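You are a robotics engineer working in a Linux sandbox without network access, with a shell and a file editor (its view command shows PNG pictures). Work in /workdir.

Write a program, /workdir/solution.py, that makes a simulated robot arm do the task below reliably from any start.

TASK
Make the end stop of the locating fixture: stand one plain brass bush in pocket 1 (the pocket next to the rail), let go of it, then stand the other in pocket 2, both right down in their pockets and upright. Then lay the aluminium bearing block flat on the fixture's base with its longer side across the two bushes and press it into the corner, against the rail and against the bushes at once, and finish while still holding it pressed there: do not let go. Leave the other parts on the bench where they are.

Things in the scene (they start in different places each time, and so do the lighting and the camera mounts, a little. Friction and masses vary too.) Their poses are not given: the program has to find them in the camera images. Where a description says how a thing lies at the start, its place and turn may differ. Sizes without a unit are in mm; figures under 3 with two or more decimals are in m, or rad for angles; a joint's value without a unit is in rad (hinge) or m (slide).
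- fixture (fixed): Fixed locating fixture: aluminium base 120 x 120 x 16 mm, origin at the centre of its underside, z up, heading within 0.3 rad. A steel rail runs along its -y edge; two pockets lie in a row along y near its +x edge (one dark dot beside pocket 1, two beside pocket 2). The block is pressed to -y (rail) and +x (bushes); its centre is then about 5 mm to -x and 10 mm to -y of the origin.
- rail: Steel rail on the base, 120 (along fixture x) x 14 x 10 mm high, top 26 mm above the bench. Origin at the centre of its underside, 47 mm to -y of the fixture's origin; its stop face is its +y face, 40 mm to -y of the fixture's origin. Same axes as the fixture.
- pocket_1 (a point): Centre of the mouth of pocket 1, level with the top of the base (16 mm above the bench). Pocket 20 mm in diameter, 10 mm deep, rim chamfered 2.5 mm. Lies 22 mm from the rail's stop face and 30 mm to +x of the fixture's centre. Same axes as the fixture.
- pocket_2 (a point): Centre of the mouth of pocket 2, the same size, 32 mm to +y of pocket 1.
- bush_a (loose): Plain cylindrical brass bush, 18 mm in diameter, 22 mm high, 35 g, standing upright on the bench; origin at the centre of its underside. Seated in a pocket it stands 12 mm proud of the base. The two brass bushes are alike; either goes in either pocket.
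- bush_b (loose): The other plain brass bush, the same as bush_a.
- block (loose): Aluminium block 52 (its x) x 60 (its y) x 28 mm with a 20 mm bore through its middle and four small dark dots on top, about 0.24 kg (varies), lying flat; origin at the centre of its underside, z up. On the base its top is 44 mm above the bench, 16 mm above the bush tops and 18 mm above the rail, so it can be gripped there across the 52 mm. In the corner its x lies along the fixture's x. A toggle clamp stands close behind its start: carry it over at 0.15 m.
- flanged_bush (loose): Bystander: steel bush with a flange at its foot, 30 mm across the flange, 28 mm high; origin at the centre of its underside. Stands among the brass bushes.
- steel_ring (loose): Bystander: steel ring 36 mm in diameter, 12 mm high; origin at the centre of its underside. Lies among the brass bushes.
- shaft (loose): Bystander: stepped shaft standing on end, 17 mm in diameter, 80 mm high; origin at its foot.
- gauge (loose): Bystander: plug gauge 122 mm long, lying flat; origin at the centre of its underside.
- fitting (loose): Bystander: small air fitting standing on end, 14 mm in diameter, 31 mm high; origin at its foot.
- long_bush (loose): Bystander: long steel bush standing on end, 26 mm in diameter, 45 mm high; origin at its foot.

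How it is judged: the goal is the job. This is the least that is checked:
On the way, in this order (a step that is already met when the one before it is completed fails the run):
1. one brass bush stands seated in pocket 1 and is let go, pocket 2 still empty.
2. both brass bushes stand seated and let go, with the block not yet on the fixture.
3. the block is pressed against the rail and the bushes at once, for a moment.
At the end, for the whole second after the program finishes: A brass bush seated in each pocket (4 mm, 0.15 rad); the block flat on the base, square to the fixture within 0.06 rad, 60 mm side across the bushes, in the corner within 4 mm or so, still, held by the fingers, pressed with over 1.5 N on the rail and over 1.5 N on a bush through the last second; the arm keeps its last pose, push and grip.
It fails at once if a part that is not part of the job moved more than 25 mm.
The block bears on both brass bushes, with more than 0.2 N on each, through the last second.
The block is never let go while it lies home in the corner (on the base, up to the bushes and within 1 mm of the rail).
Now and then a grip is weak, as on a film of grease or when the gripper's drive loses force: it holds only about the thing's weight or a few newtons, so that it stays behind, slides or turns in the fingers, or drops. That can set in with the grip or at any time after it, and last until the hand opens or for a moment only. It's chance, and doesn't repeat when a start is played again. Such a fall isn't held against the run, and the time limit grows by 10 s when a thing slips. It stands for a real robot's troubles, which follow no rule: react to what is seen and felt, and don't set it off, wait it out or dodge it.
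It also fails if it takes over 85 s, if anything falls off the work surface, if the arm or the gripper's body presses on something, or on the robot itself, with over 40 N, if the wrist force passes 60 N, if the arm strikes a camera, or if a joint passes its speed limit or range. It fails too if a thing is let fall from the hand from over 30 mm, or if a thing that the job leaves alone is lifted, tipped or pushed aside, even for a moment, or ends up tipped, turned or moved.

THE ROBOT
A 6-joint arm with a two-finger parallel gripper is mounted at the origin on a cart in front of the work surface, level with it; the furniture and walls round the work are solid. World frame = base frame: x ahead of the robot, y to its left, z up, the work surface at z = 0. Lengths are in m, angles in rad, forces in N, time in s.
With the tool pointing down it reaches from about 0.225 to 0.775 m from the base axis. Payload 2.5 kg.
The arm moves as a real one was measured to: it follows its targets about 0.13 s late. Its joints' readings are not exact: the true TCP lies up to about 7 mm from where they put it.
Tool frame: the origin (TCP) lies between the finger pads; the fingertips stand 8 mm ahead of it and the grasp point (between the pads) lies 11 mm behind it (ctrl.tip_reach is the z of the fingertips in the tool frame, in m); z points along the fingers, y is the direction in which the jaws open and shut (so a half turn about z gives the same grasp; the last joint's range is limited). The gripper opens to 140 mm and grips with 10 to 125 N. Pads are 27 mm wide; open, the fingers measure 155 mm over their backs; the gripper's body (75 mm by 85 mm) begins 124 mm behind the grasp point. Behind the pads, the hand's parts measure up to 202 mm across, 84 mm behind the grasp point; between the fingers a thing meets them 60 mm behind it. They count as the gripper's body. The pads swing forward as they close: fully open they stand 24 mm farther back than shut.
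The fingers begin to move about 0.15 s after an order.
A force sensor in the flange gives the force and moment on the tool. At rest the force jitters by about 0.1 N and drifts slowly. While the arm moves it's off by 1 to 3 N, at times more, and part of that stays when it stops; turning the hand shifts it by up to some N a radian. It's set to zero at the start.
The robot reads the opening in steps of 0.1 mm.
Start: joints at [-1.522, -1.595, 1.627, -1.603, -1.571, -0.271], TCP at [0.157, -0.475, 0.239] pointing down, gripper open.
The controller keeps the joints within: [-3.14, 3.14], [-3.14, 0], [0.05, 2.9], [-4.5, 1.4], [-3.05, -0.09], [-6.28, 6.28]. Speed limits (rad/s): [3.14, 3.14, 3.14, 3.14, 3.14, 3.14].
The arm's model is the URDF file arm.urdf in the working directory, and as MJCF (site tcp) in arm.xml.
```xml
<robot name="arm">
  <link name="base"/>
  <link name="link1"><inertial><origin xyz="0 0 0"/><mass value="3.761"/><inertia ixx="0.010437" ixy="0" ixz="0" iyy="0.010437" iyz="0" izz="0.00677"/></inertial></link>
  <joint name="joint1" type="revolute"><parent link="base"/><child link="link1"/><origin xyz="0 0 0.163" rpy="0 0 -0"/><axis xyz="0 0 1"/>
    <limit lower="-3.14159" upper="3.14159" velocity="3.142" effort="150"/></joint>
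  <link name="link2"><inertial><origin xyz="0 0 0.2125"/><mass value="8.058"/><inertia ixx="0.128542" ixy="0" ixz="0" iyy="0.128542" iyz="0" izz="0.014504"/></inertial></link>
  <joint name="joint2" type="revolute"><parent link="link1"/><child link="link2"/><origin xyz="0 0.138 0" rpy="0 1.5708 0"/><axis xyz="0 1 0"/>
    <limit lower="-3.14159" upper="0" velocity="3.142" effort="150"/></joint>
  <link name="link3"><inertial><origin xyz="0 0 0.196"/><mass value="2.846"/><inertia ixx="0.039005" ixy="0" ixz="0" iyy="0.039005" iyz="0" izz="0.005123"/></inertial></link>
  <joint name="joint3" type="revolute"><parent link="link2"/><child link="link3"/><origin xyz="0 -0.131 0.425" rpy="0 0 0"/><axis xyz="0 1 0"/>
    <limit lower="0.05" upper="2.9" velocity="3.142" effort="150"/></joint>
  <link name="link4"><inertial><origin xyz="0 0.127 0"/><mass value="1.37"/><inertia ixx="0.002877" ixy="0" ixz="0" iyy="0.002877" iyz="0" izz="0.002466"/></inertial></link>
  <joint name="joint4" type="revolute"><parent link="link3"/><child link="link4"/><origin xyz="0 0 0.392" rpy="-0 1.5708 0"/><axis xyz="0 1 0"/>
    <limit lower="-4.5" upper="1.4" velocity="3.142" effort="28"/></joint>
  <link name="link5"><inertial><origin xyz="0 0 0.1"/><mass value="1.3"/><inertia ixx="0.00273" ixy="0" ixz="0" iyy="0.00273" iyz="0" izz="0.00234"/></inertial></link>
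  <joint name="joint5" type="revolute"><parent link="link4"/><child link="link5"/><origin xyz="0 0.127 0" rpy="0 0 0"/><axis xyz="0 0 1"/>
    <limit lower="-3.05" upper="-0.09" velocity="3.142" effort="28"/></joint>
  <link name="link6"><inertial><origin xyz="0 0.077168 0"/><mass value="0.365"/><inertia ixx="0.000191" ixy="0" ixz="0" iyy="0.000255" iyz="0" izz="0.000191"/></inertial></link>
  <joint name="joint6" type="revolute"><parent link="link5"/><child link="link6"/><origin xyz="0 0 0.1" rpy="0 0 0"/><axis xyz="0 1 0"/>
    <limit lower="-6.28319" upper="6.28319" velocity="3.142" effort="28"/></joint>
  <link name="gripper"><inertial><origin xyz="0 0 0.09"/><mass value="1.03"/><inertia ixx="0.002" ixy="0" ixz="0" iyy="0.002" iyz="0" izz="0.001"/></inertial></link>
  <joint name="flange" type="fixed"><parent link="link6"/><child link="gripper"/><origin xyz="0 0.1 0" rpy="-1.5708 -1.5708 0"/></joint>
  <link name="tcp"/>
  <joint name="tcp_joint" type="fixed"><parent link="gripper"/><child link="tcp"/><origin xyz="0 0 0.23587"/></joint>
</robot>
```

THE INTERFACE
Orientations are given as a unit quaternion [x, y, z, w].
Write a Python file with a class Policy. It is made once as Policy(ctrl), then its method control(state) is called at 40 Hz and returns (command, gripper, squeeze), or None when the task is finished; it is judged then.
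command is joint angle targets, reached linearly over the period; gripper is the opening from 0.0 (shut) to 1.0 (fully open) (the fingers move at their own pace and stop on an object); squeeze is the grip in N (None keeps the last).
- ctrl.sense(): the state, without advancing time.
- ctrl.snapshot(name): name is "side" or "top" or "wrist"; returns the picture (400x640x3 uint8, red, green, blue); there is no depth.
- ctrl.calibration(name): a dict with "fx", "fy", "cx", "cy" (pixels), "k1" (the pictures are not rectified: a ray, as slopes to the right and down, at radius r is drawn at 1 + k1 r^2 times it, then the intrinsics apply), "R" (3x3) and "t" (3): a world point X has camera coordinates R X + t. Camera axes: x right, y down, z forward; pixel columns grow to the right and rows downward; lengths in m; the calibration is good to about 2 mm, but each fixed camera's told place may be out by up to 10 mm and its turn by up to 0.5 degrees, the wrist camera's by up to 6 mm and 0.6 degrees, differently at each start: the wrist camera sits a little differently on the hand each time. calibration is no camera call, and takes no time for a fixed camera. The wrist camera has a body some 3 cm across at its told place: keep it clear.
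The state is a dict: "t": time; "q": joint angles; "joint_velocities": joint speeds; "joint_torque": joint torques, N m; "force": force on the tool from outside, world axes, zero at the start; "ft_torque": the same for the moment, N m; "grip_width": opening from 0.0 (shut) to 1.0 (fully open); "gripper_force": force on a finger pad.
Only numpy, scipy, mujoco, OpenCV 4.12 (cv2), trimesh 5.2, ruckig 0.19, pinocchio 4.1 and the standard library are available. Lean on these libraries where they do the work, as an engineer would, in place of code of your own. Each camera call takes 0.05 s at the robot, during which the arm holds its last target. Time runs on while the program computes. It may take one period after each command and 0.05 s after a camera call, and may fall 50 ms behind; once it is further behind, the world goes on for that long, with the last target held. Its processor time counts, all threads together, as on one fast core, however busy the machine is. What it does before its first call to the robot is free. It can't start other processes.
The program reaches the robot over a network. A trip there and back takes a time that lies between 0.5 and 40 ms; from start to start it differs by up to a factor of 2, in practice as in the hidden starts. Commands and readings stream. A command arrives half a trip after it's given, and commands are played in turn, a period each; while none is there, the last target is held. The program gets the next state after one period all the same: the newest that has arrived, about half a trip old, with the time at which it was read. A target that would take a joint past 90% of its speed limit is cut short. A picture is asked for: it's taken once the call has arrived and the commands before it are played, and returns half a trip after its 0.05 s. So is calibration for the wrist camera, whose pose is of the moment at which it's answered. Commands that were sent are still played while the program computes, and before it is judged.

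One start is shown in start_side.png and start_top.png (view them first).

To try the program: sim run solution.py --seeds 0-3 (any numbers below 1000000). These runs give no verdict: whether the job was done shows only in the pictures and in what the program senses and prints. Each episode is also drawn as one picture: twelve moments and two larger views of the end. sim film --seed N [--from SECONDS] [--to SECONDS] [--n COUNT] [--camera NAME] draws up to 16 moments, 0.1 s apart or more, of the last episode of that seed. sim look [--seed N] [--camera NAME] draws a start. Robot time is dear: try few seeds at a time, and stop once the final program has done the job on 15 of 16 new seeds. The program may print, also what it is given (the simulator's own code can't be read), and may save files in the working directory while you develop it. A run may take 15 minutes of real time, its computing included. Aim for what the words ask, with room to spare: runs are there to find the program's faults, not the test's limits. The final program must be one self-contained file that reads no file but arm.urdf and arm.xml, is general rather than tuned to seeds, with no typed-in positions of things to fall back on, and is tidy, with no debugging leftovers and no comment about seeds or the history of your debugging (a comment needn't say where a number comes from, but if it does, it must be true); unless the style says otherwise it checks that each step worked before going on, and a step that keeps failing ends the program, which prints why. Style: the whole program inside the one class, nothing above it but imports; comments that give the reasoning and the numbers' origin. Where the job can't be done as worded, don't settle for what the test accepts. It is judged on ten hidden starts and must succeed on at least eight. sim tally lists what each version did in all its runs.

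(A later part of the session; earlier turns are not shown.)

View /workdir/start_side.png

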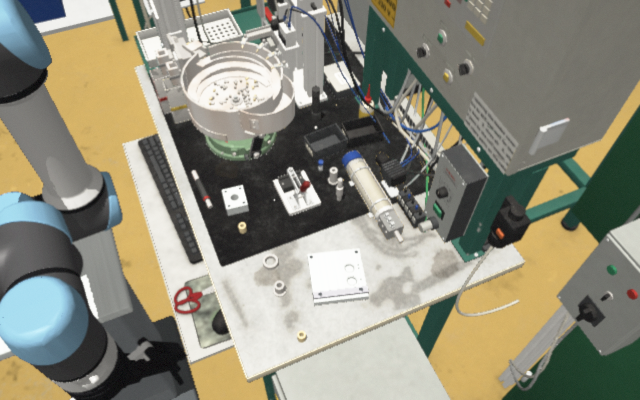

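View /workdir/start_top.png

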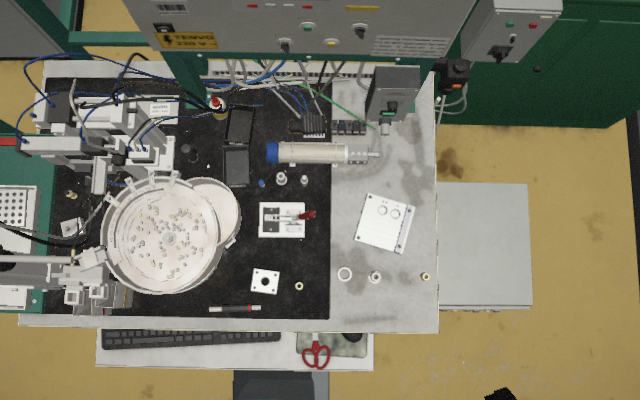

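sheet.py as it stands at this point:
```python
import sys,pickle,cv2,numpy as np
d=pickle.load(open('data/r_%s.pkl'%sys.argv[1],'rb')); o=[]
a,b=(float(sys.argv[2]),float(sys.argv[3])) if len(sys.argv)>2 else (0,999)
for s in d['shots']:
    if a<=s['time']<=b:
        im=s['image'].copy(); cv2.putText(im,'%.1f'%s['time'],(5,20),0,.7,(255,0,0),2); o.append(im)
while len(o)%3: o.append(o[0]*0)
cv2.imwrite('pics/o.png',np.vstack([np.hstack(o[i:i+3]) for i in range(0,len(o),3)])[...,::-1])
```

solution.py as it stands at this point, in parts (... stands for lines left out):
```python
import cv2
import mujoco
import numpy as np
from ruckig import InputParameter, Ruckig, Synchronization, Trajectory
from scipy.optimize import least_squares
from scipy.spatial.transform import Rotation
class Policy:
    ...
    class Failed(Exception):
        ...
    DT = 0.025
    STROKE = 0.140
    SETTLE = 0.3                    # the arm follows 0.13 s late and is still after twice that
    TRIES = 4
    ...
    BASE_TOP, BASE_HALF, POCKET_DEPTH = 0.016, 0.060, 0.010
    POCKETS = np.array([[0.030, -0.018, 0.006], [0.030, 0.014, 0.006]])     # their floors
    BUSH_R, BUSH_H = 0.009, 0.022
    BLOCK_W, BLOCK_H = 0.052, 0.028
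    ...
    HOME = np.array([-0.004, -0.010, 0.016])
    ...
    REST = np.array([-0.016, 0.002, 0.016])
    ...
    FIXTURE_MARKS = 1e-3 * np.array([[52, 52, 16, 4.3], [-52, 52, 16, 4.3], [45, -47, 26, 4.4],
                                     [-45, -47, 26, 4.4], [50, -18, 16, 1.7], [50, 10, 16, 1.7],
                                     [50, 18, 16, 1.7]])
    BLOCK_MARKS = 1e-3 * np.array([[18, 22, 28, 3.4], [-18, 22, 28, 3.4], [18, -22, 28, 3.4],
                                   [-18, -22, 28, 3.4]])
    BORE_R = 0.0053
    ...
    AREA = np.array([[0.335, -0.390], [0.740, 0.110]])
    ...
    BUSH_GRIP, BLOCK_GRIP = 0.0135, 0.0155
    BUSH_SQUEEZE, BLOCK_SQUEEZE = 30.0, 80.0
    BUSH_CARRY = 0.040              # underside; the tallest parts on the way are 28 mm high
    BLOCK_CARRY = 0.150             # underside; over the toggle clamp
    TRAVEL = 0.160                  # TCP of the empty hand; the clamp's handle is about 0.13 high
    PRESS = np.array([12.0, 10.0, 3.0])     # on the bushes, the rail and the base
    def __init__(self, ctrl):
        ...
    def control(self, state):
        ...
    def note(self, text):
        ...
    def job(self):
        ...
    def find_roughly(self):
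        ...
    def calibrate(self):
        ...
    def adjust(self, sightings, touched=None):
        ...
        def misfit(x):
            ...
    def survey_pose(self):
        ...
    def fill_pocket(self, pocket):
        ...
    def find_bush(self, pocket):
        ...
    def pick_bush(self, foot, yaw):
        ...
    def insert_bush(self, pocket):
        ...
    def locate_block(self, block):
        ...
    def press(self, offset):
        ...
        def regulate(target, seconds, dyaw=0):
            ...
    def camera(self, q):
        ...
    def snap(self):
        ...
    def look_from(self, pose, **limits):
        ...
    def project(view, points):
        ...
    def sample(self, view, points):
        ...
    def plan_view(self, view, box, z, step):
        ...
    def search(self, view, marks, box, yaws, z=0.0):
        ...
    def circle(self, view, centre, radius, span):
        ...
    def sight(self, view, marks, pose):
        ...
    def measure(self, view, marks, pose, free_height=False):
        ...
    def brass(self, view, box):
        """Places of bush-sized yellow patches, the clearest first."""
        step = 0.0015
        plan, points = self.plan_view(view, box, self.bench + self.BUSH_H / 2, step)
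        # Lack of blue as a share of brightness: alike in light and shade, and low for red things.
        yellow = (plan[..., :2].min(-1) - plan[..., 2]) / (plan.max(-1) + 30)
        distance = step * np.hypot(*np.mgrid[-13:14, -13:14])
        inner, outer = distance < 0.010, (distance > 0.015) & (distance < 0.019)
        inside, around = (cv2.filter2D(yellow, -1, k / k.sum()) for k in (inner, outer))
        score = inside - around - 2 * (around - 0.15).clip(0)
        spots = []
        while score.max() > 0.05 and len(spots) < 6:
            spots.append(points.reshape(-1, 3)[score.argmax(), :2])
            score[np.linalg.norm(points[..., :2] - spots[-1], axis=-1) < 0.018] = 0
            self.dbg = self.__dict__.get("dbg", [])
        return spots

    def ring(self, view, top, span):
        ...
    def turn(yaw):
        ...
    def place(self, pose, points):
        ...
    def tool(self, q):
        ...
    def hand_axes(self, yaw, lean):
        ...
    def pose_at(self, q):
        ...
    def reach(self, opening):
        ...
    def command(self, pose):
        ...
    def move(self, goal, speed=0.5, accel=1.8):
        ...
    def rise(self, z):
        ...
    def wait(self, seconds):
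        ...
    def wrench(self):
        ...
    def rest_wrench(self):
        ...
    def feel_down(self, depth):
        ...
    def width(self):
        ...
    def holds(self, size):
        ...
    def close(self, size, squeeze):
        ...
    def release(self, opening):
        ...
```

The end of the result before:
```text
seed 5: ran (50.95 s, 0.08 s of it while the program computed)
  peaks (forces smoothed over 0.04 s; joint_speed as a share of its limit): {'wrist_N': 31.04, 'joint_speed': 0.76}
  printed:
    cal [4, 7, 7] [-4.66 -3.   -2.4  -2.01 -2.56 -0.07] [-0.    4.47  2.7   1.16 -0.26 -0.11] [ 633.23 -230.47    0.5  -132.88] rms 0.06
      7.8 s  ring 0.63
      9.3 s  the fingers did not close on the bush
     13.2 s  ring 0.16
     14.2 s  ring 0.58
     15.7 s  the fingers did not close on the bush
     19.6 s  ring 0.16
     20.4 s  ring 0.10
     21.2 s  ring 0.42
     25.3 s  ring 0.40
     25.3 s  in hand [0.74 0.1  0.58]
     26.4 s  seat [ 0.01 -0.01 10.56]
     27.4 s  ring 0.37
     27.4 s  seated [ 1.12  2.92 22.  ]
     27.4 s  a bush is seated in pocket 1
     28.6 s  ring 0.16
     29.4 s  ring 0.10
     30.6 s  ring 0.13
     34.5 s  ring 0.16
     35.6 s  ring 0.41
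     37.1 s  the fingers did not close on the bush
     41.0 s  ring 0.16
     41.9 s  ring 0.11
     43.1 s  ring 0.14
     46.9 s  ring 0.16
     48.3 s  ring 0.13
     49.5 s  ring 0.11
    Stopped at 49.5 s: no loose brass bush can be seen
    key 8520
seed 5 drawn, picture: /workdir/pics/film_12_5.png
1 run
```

```bash
cd /workdir; python sheet.py 8520 0 28; python - <<'E'
import pickle,numpy as np
np.set_printoptions(precision=3,suppress=True,linewidth=170)
d=pickle.load(open('data/r_8520.pkl','rb'))
for st,p,o in d['log']:
    if 8<st['t']<9.4 or 22<st['t']<23.2: print(round(st['t'],2),p,o,round(st['grip_width']*140,1),round(st['gripper_force'],1),st['force'])
E
```

View /workdir/pics/o.png

```text
8.02 [ 0.438 -0.199  0.055 -0.133  0.   ] 0.036 36.0 0.0 [2.021 0.914 1.448]
8.04 [ 0.438 -0.201  0.051 -0.133  0.   ] 0.036 36.0 0.0 [1.873 1.036 1.777]
8.07 [ 0.437 -0.202  0.048 -0.133  0.   ] 0.036 36.0 0.0 [1.955 0.321 2.181]
8.09 [ 0.437 -0.203  0.045 -0.133  0.   ] 0.036 36.0 0.0 [1.866 0.43  1.987]
8.12 [ 0.437 -0.203  0.043 -0.133  0.   ] 0.036 36.0 0.0 [ 1.156 -0.696  0.634]
8.14 [ 0.437 -0.204  0.042 -0.133  0.   ] 0.036 36.0 0.0 [ 2.298 -0.324  0.283]
8.17 [ 0.437 -0.204  0.042 -0.133  0.   ] 0.036 36.0 0.0 [ 0.737 -0.899  0.25 ]
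8.19 [ 0.437 -0.204  0.042 -0.133  0.   ] 0.036 36.0 0.0 [ 1.743 -0.293 -0.85 ]
8.22 [ 0.437 -0.204  0.042 -0.133  0.   ] 0.036 36.0 0.0 [ 1.187 -1.057 -2.153]
8.24 [ 0.437 -0.204  0.041 -0.133  0.   ] 0.036 36.0 0.0 [ 1.397 -0.086 -1.605]
8.27 [ 0.437 -0.204  0.04  -0.133  0.   ] 0.036 36.0 0.0 [ 1.192  0.022 -1.28 ]
8.29 [ 0.437 -0.204  0.039 -0.133  0.   ] 0.036 36.0 0.0 [ 1.619 -0.185 -0.775]
8.32 [ 0.437 -0.204  0.038 -0.133  0.   ] 0.036 36.0 0.0 [ 1.805 -0.286  0.257]
8.34 [ 0.437 -0.204  0.036 -0.133  0.   ] 0.036 36.0 0.0 [1.349 0.088 0.681]
8.37 [ 0.437 -0.204  0.035 -0.133  0.   ] 0.036 36.0 0.0 [ 2.011 -0.466  0.724]
8.39 [ 0.437 -0.204  0.033 -0.133  0.   ] 0.036 36.0 0.0 [ 2.097 -0.379  0.289]
8.42 [ 0.437 -0.204  0.032 -0.133  0.   ] 0.036 36.0 0.0 [1.848 0.081 0.352]
8.44 [ 0.437 -0.204  0.03  -0.133  0.   ] 0.036 36.0 0.0 [1.294 0.168 0.303]
8.47 [ 0.437 -0.204  0.029 -0.133  0.   ] 0.036 36.0 0.0 [1.887 0.383 0.589]
8.49 [ 0.437 -0.204  0.027 -0.133  0.   ] 0.036 36.0 0.0 [1.777 0.277 0.136]
8.52 [ 0.437 -0.204  0.026 -0.133  0.   ] 0.036 36.0 0.0 [ 1.394 -0.135  0.506]
8.54 [ 0.437 -0.204  0.024 -0.133  0.   ] 0.036 36.0 0.0 [1.349 0.762 0.576]
8.57 [ 0.437 -0.204  0.023 -0.133  0.   ] 0.036 36.0 0.0 [ 2.005  0.321 -0.071]
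8.59 [ 0.437 -0.204  0.022 -0.133  0.   ] 0.036 36.0 0.0 [1.597 0.692 0.444]
8.62 [ 0.437 -0.204  0.022 -0.133  0.   ] 0.036 36.0 0.0 [1.167 0.475 0.324]
8.64 [ 0.437 -0.204  0.022 -0.133 -0.   ] 0.036 36.0 0.0 [1.827 0.093 0.269]
8.67 [ 0.437 -0.204  0.022 -0.133 -0.   ] 0.036 36.0 0.0 [ 2.002 -0.01   0.053]
8.69 [ 0.437 -0.204  0.022 -0.133 -0.   ] 0.036 36.0 0.0 [ 1.791 -0.805 -0.493]
8.72 [ 0.437 -0.204  0.022 -0.133 -0.   ] 0.036 36.0 0.0 [ 2.081 -0.556 -0.051]
8.74 [ 0.437 -0.204  0.022 -0.133 -0.   ] 0.036 36.0 0.0 [ 1.517 -0.225 -0.308]
8.77 [ 0.437 -0.204  0.022 -0.133 -0.   ] 0.0 36.0 0.0 [ 1.392 -0.006 -0.059]
8.79 [ 0.437 -0.204  0.022 -0.133 -0.   ] 0.0 36.0 0.0 [ 1.013 -0.353  0.37 ]
8.82 [ 0.437 -0.204  0.022 -0.133 -0.   ] 0.0 36.0 0.0 [ 0.752 -0.338  0.681]
8.84 [ 0.437 -0.204  0.022 -0.133 -0.   ] 0.0 36.0 0.0 [ 0.956 -0.347  0.59 ]
8.87 [ 0.437 -0.204  0.022 -0.133 -0.   ] 0.0 36.0 0.0 [ 1.076 -0.507  0.492]
8.89 [ 0.437 -0.204  0.022 -0.133 -0.   ] 0.0 36.0 0.0 [ 1.081 -0.611  0.678]
8.92 [ 0.437 -0.204  0.022 -0.133 -0.   ] 0.0 36.0 0.0 [ 1.007 -0.539  0.52 ]
8.94 [ 0.437 -0.204  0.022 -0.133 -0.   ] 0.0 33.7 0.0 [ 0.817 -0.547  0.464]
8.97 [ 0.437 -0.204  0.022 -0.133 -0.   ] 0.0 28.1 0.0 [ 0.851 -0.593  0.558]
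8.99 [ 0.437 -0.204  0.022 -0.133 -0.   ] 0.0 22.0 0.0 [ 0.911 -0.695  0.608]
9.02 [ 0.437 -0.204  0.022 -0.133 -0.   ] 0.0 16.0 15.4 [-1.099  0.18   6.34 ]
9.04 [ 0.437 -0.204  0.022 -0.133 -0.   ] 0.0 14.7 30.4 [0.296 0.399 4.032]
9.07 [ 0.437 -0.204  0.022 -0.133 -0.   ] 0.0 14.7 30.3 [0.381 0.161 3.302]
9.09 [ 0.437 -0.204  0.022 -0.133 -0.   ] 0.0 14.7 30.3 [0.414 0.259 3.335]
9.12 [ 0.437 -0.204  0.022 -0.133 -0.   ] 0.0 14.7 30.3 [0.611 0.159 3.633]
9.14 [ 0.437 -0.204  0.022 -0.133 -0.   ] 0.0 14.7 30.3 [ 0.611 -0.095  3.317]
9.17 [ 0.437 -0.204  0.022 -0.133 -0.   ] 0.0 14.7 30.3 [0.483 0.327 3.59 ]
9.19 [ 0.437 -0.204  0.022 -0.133 -0.   ] 0.0 14.7 30.3 [0.655 0.152 3.566]
9.22 [ 0.437 -0.204  0.022 -0.133 -0.   ] 0.0 14.7 30.3 [0.564 0.003 3.275]
9.24 [ 0.437 -0.204  0.022 -0.133 -0.   ] 0.0 14.7 30.3 [0.518 0.189 3.614]
9.27 [ 0.437 -0.204  0.022 -0.133 -0.   ] 0.0 14.7 30.3 [0.704 0.318 3.547]
9.29 [ 0.437 -0.204  0.022 -0.133 -0.   ] 0.0 14.7 30.3 [0.724 0.007 3.311]
9.32 [ 0.437 -0.204  0.022 -0.133 -0.   ] 0.0 14.7 30.3 [0.392 0.224 3.305]
9.34 [ 0.437 -0.204  0.022 -0.133 -0.   ] 0.0 14.7 30.3 [0.46  0.05  3.366]
9.37 [ 0.437 -0.204  0.023 -0.133 -0.   ] 0.0 14.7 30.3 [0.581 0.203 3.526]
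9.39 [ 0.437 -0.204  0.025 -0.133 -0.   ] 0.0 14.7 30.3 [ 0.71  -0.075  3.122]
22.01 [ 0.431 -0.126  0.023 -0.133  0.   ] 0.036 36.0 0.0 [ 1.553 -0.889  0.616]
22.03 [ 0.431 -0.126  0.022 -0.133  0.   ] 0.036 36.0 0.0 [ 1.191 -1.067  0.91 ]
22.06 [ 0.431 -0.126  0.022 -0.133  0.   ] 0.036 36.0 0.0 [ 1.453 -0.559  0.381]
22.08 [ 0.431 -0.126  0.022 -0.133 -0.   ] 0.036 36.0 0.0 [ 1.564  0.145 -0.159]
22.11 [ 0.431 -0.126  0.022 -0.133 -0.   ] 0.036 36.0 0.0 [ 1.27   0.525 -0.133]
22.13 [ 0.431 -0.126  0.022 -0.133 -0.   ] 0.036 36.0 0.0 [ 0.806  0.772 -0.747]
22.16 [ 0.431 -0.126  0.022 -0.133 -0.   ] 0.036 36.0 0.0 [ 1.73   0.355 -0.442]
22.18 [ 0.431 -0.126  0.022 -0.133 -0.   ] 0.036 36.0 0.0 [ 1.77   0.039 -0.112]
22.21 [ 0.431 -0.126  0.022 -0.133 -0.   ] 0.0 36.0 0.0 [ 1.793 -0.076 -0.272]
22.23 [ 0.431 -0.126  0.022 -0.133 -0.   ] 0.0 36.0 0.0 [ 1.498  0.372 -0.342]
22.26 [ 0.431 -0.126  0.022 -0.133 -0.   ] 0.0 36.0 0.0 [1.471 0.336 0.152]
22.28 [ 0.431 -0.126  0.022 -0.133 -0.   ] 0.0 36.0 0.0 [1.637 0.566 0.07 ]
22.31 [ 0.431 -0.126  0.022 -0.133 -0.   ] 0.0 36.0 0.0 [1.793 0.326 0.099]
22.33 [ 0.431 -0.126  0.022 -0.133 -0.   ] 0.0 36.0 0.0 [1.501 0.472 0.377]
22.36 [ 0.431 -0.126  0.022 -0.133 -0.   ] 0.0 36.0 0.0 [1.469 0.268 0.343]
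22.38 [ 0.431 -0.126  0.022 -0.133 -0.   ] 0.0 33.7 0.0 [1.65  0.246 0.299]
22.41 [ 0.431 -0.126  0.022 -0.133 -0.   ] 0.0 28.1 0.0 [1.623 0.088 0.513]
22.43 [ 0.431 -0.126  0.022 -0.133 -0.   ] 0.0 22.0 0.0 [1.537 0.305 0.689]
22.46 [ 0.431 -0.126  0.022 -0.133 -0.   ] 0.0 19.3 30.8 [ 1.651 -0.14   4.586]
22.48 [ 0.431 -0.126  0.022 -0.133 -0.   ] 0.0 19.3 30.9 [0.686 0.572 3.464]
22.51 [ 0.431 -0.126  0.022 -0.133 -0.   ] 0.0 19.3 30.9 [0.809 0.088 3.777]
22.53 [ 0.431 -0.126  0.022 -0.133 -0.   ] 0.0 19.3 30.9 [0.708 0.566 3.867]
22.56 [ 0.431 -0.126  0.022 -0.133 -0.   ] 0.0 19.3 30.9 [0.912 0.47  3.83 ]
22.58 [ 0.431 -0.126  0.022 -0.133 -0.   ] 0.0 19.3 30.9 [0.699 0.23  3.915]
22.61 [ 0.431 -0.126  0.022 -0.133 -0.   ] 0.0 19.3 30.9 [0.906 0.621 3.745]
22.63 [ 0.431 -0.126  0.022 -0.133 -0.   ] 0.0 19.3 30.9 [0.939 0.173 3.837]
22.66 [ 0.431 -0.126  0.022 -0.133 -0.   ] 0.0 19.3 30.9 [0.69  0.324 3.742]
22.68 [ 0.431 -0.126  0.022 -0.133 -0.   ] 0.0 19.3 30.9 [0.636 0.455 3.919]
22.71 [ 0.431 -0.126  0.022 -0.133 -0.   ] 0.0 19.3 30.9 [0.666 0.401 3.795]
22.73 [ 0.431 -0.126  0.022 -0.133 -0.   ] 0.0 19.3 30.9 [0.802 0.174 4.014]
22.76 [ 0.431 -0.126  0.022 -0.133 -0.   ] 0.0 19.3 30.9 [0.885 0.221 3.972]
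22.78 [ 0.431 -0.126  0.022 -0.133 -0.   ] 0.0 19.3 30.9 [0.71  0.411 3.868]
22.81 [ 0.431 -0.126  0.023 -0.133 -0.   ] 0.0 19.3 30.9 [1.008 0.538 3.83 ]
22.83 [ 0.431 -0.126  0.025 -0.133 -0.   ] 0.0 19.3 30.8 [0.783 0.035 3.374]
22.86 [ 0.431 -0.126  0.028 -0.133 -0.   ] 0.0 19.3 30.6 [2.053 0.109 0.018]
22.88 [ 0.431 -0.126  0.032 -0.133 -0.   ] 0.0 19.3 30.5 [ 1.183 -0.001 -1.369]
22.91 [ 0.431 -0.126  0.036 -0.133 -0.   ] 0.0 19.3 30.5 [ 1.041 -0.228 -1.424]
22.93 [ 0.431 -0.126  0.039 -0.133 -0.   ] 0.0 19.3 30.5 [ 0.801 -0.257 -1.854]
22.96 [ 0.431 -0.126  0.043 -0.133 -0.   ] 0.0 19.3 30.5 [ 0.846  0.59  -2.081]
22.98 [ 0.431 -0.126  0.047 -0.133 -0.   ] 0.0 19.3 30.5 [ 1.319  0.254 -2.746]
23.01 [ 0.431 -0.126  0.051 -0.133 -0.   ] 0.0 19.3 30.5 [ 1.866  0.462 -2.463]
23.03 [ 0.431 -0.126  0.054 -0.133 -0.   ] 0.0 19.3 30.5 [ 1.79  -0.563 -1.599]
23.06 [ 0.431 -0.126  0.057 -0.133 -0.   ] 0.0 19.3 30.5 [ 2.035 -0.032 -2.597]
23.08 [ 0.431 -0.126  0.06  -0.133 -0.   ] 0.0 19.3 30.5 [ 1.921  0.113 -1.702]
23.11 [ 0.431 -0.126  0.061 -0.133 -0.   ] 0.0 19.3 30.5 [ 1.667 -0.462 -1.616]
23.13 [ 0.431 -0.126  0.062 -0.133 -0.   ] 0.0 19.3 30.5 [ 0.511 -0.7   -1.018]
23.16 [ 0.431 -0.126  0.062 -0.133 -0.   ] 0.0 19.3 30.5 [ 0.088 -0.143 -0.444]
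23.18 [ 0.431 -0.126  0.062 -0.133  0.   ] 0.0 19.3 30.5 [ 1.035 -0.095 -0.151]
```

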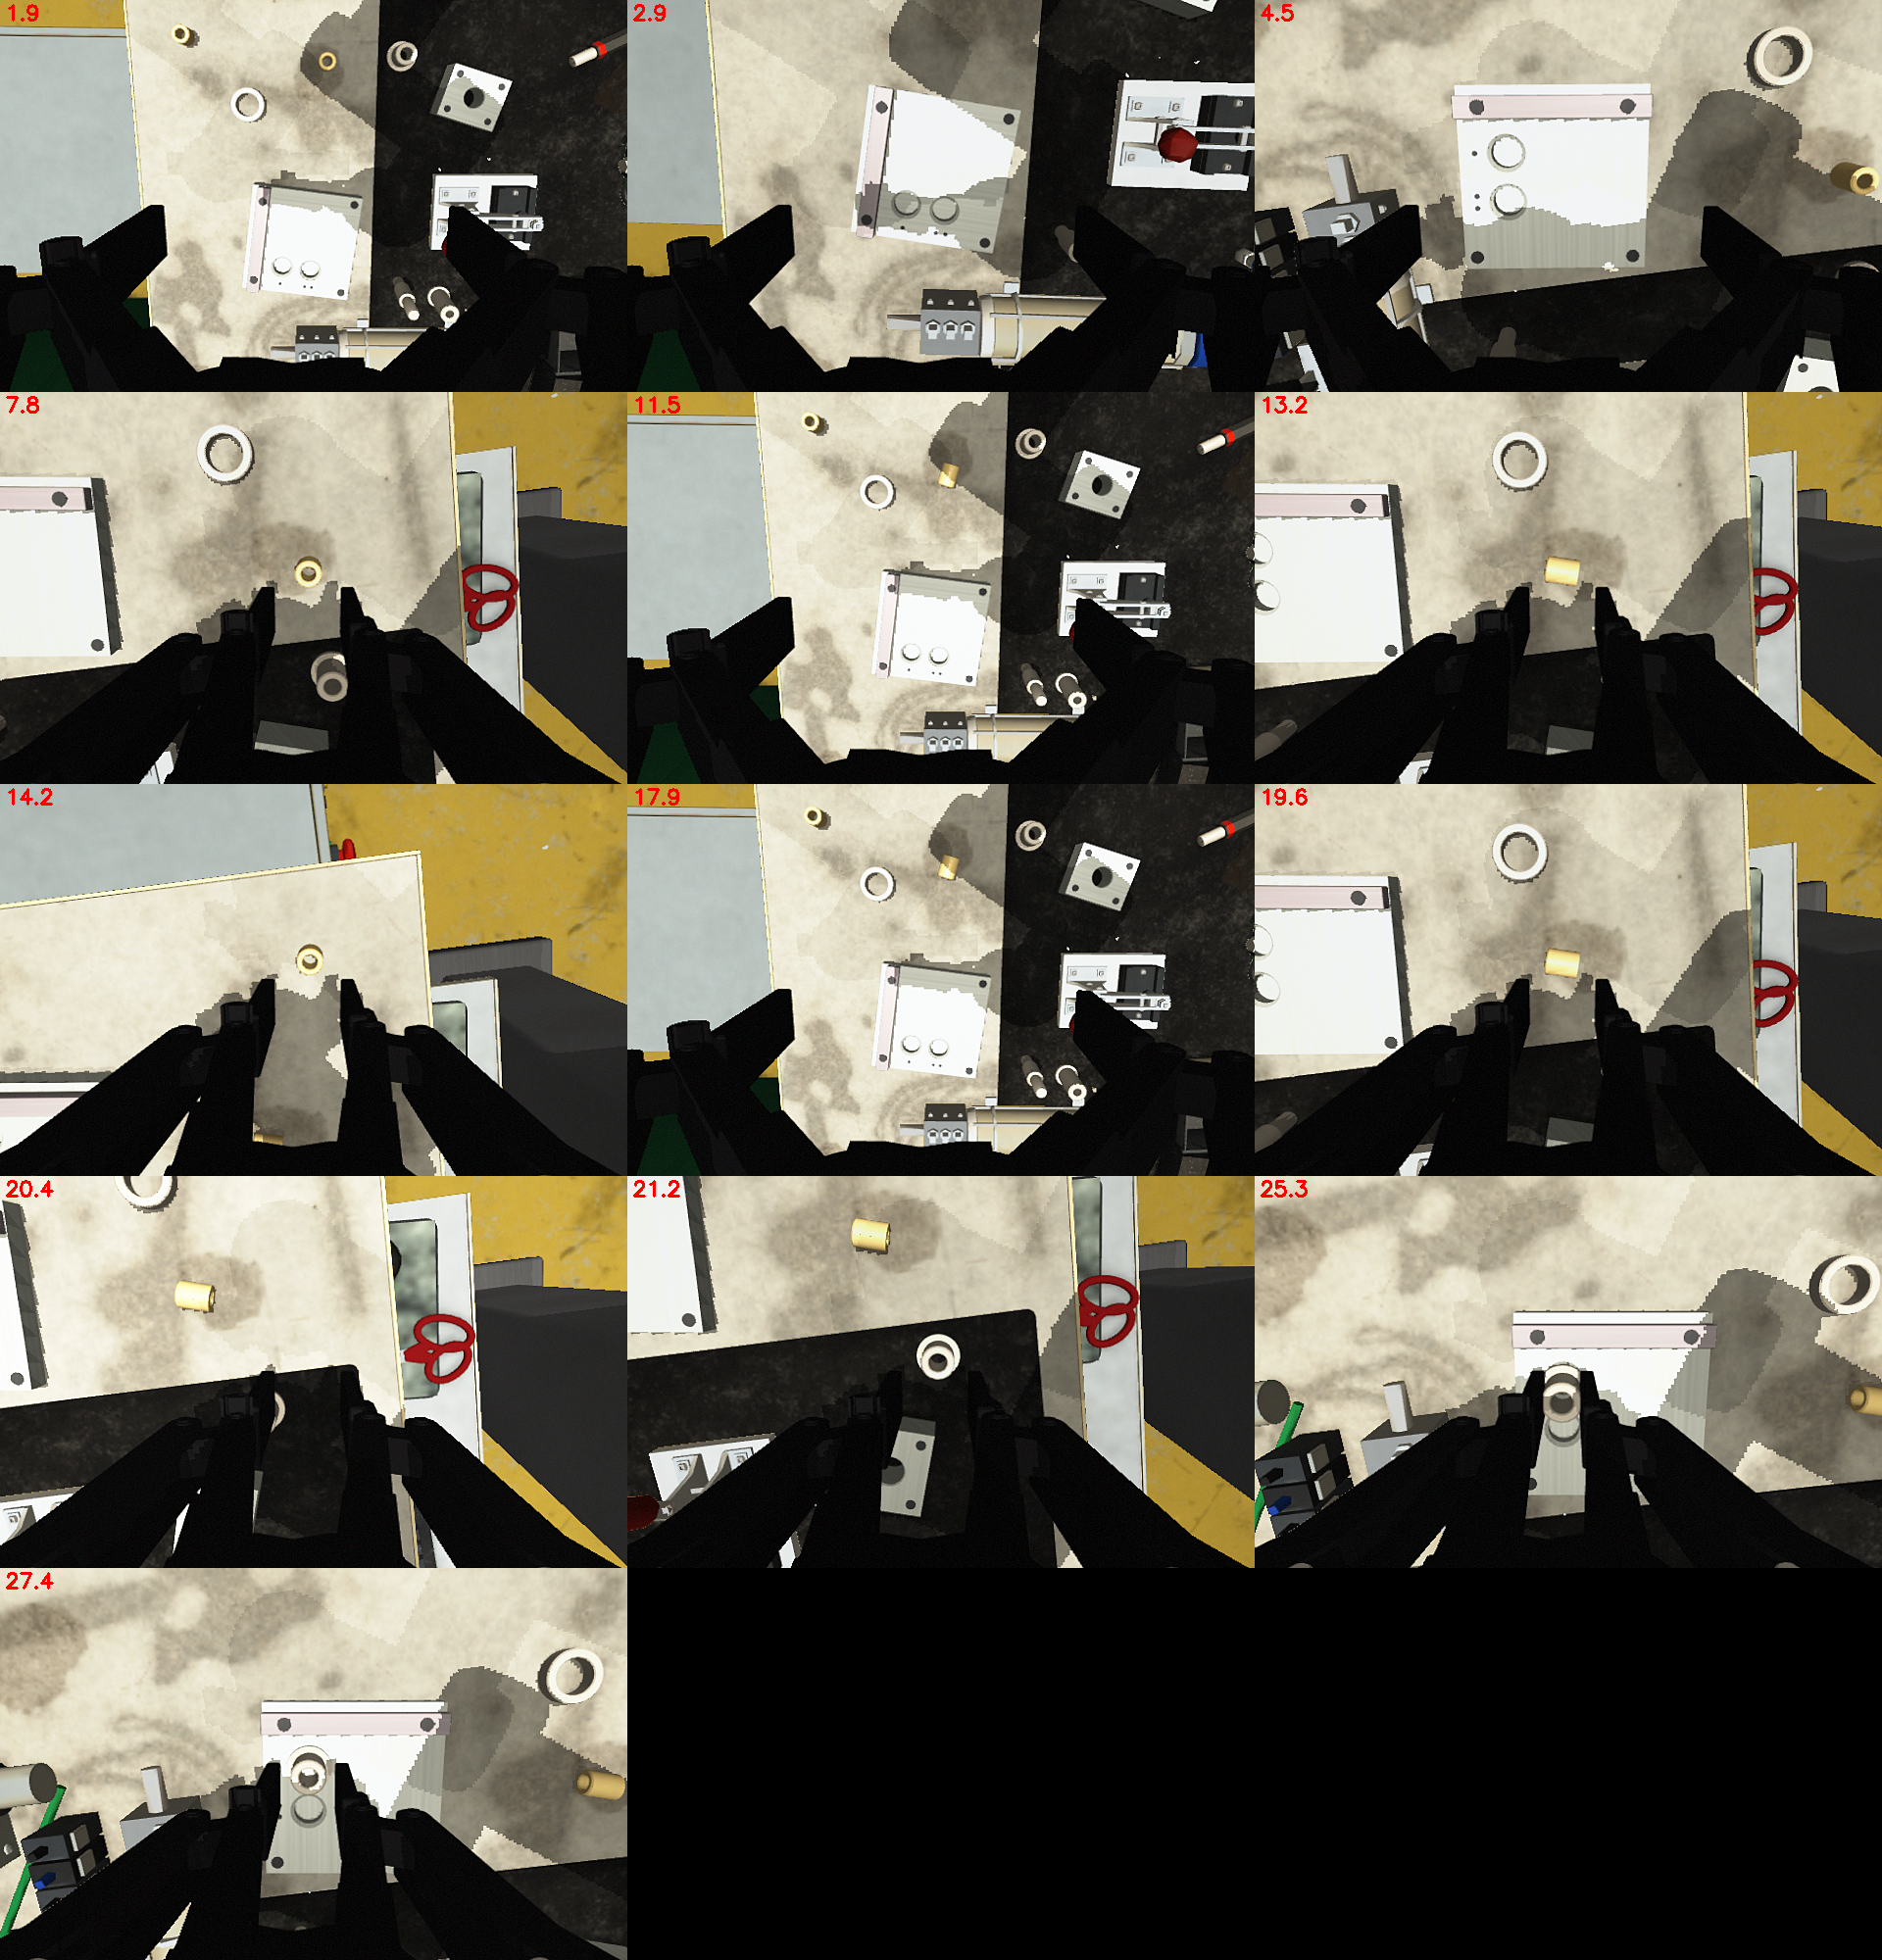

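```bash
cd /workdir; cat > off.py <<'E'
import pickle,numpy as np,cv2,glob,sys
from solution import Policy
np.set_printoptions(precision=3,suppress=True,linewidth=170)
class C: tip_reach=.008
def load(k):
    d=pickle.load(open('data/r_%s.pkl'%k,'rb')); P=Policy(C()); P.state={'t':0}
    P.mount,P.mount_error,P.joint_error,P.lens,P.fixture=d['cal']; P.bench=P.fixture[2]
    for s in d['shots']: s.update(P.camera(s['q']))
    return P,d
E
sed -i 's/            self.dbg = .*//; s/            spots.append(points.reshape(-1, 3)\[score.argmax(), :2\])/&; self.note(f"brass {spots[-1]} {score.max():.3f}")/' solution.py
python - <<'E'
from off import *
P,d=load(8520)
for i in(0,3,4,5,11): print(i);P.brass(d['shots'][i],P.AREA)
for fn in glob.glob('data/p1*'):
    print(fn);d=pickle.load(open(fn,'rb'));s=d['shots'][2];P.brass(dict(s['cal'],image=s['im']),P.AREA)
E
```

```text
0
  0.0 s  brass [ 0.437 -0.202] 0.131
  0.0 s  brass [ 0.413 -0.346] 0.129
  0.0 s  brass [0.419 0.089] 0.055
  0.0 s  brass [ 0.389 -0.16 ] 0.054
  0.0 s  brass [ 0.433 -0.126] 0.054
  0.0 s  brass [ 0.611 -0.16 ] 0.054
3
  0.0 s  brass [ 0.437 -0.204] 0.102
  0.0 s  brass [ 0.335 -0.136] 0.093
  0.0 s  brass [ 0.431 -0.115] 0.071
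  0.0 s  brass [ 0.514 -0.175] 0.070
  0.0 s  brass [ 0.433 -0.133] 0.068
  0.0 s  brass [ 0.361 -0.037] 0.060
4
  0.0 s  brass [ 0.463 -0.21 ] 0.143
  0.0 s  brass [ 0.413 -0.346] 0.131
  0.0 s  brass [ 0.392 -0.16 ] 0.056
  0.0 s  brass [0.421 0.089] 0.056
  0.0 s  brass [ 0.484 -0.286] 0.052
  0.0 s  brass [ 0.614 -0.16 ] 0.052
5
  0.0 s  brass [ 0.466 -0.211] 0.124
  0.0 s  brass [ 0.335 -0.298] 0.087
  0.0 s  brass [ 0.335 -0.114] 0.079
  0.0 s  brass [ 0.679 -0.165] 0.075
  0.0 s  brass [ 0.694 -0.114] 0.070
  0.0 s  brass [ 0.539 -0.18 ] 0.068
11
  0.0 s  brass [ 0.472 -0.213] 0.204
  0.0 s  brass [ 0.688 -0.168] 0.080
  0.0 s  brass [ 0.715 -0.237] 0.066
  0.0 s  brass [ 0.665 -0.229] 0.066
  0.0 s  brass [ 0.661 -0.249] 0.060
  0.0 s  brass [ 0.475 -0.336] 0.056
data/p1_8177.pkl
  0.0 s  brass [ 0.478 -0.246] 0.127
  0.0 s  brass [ 0.335 -0.39 ] 0.057
  0.0 s  brass [ 0.335 -0.306] 0.053
  0.0 s  brass [ 0.335 -0.354] 0.052
  0.0 s  brass [ 0.499 -0.093] 0.051
  0.0 s  brass [ 0.596 -0.04 ] 0.050
data/p1_8520.pkl
  0.0 s  brass [ 0.437 -0.21 ] 0.157
  0.0 s  brass [ 0.335 -0.045] 0.097
  0.0 s  brass [ 0.335 -0.063] 0.077
  0.0 s  brass [ 0.541 -0.186] 0.074
  0.0 s  brass [ 0.595 -0.048] 0.071
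  0.0 s  brass [ 0.335 -0.082] 0.071
data/p1_12150.pkl
  0.0 s  brass [ 0.383 -0.357] 0.118
  0.0 s  brass [ 0.335 -0.094] 0.066
  0.0 s  brass [ 0.547 -0.168] 0.063
  0.0 s  brass [ 0.335 -0.073] 0.062
  0.0 s  brass [ 0.512 -0.201] 0.055
```

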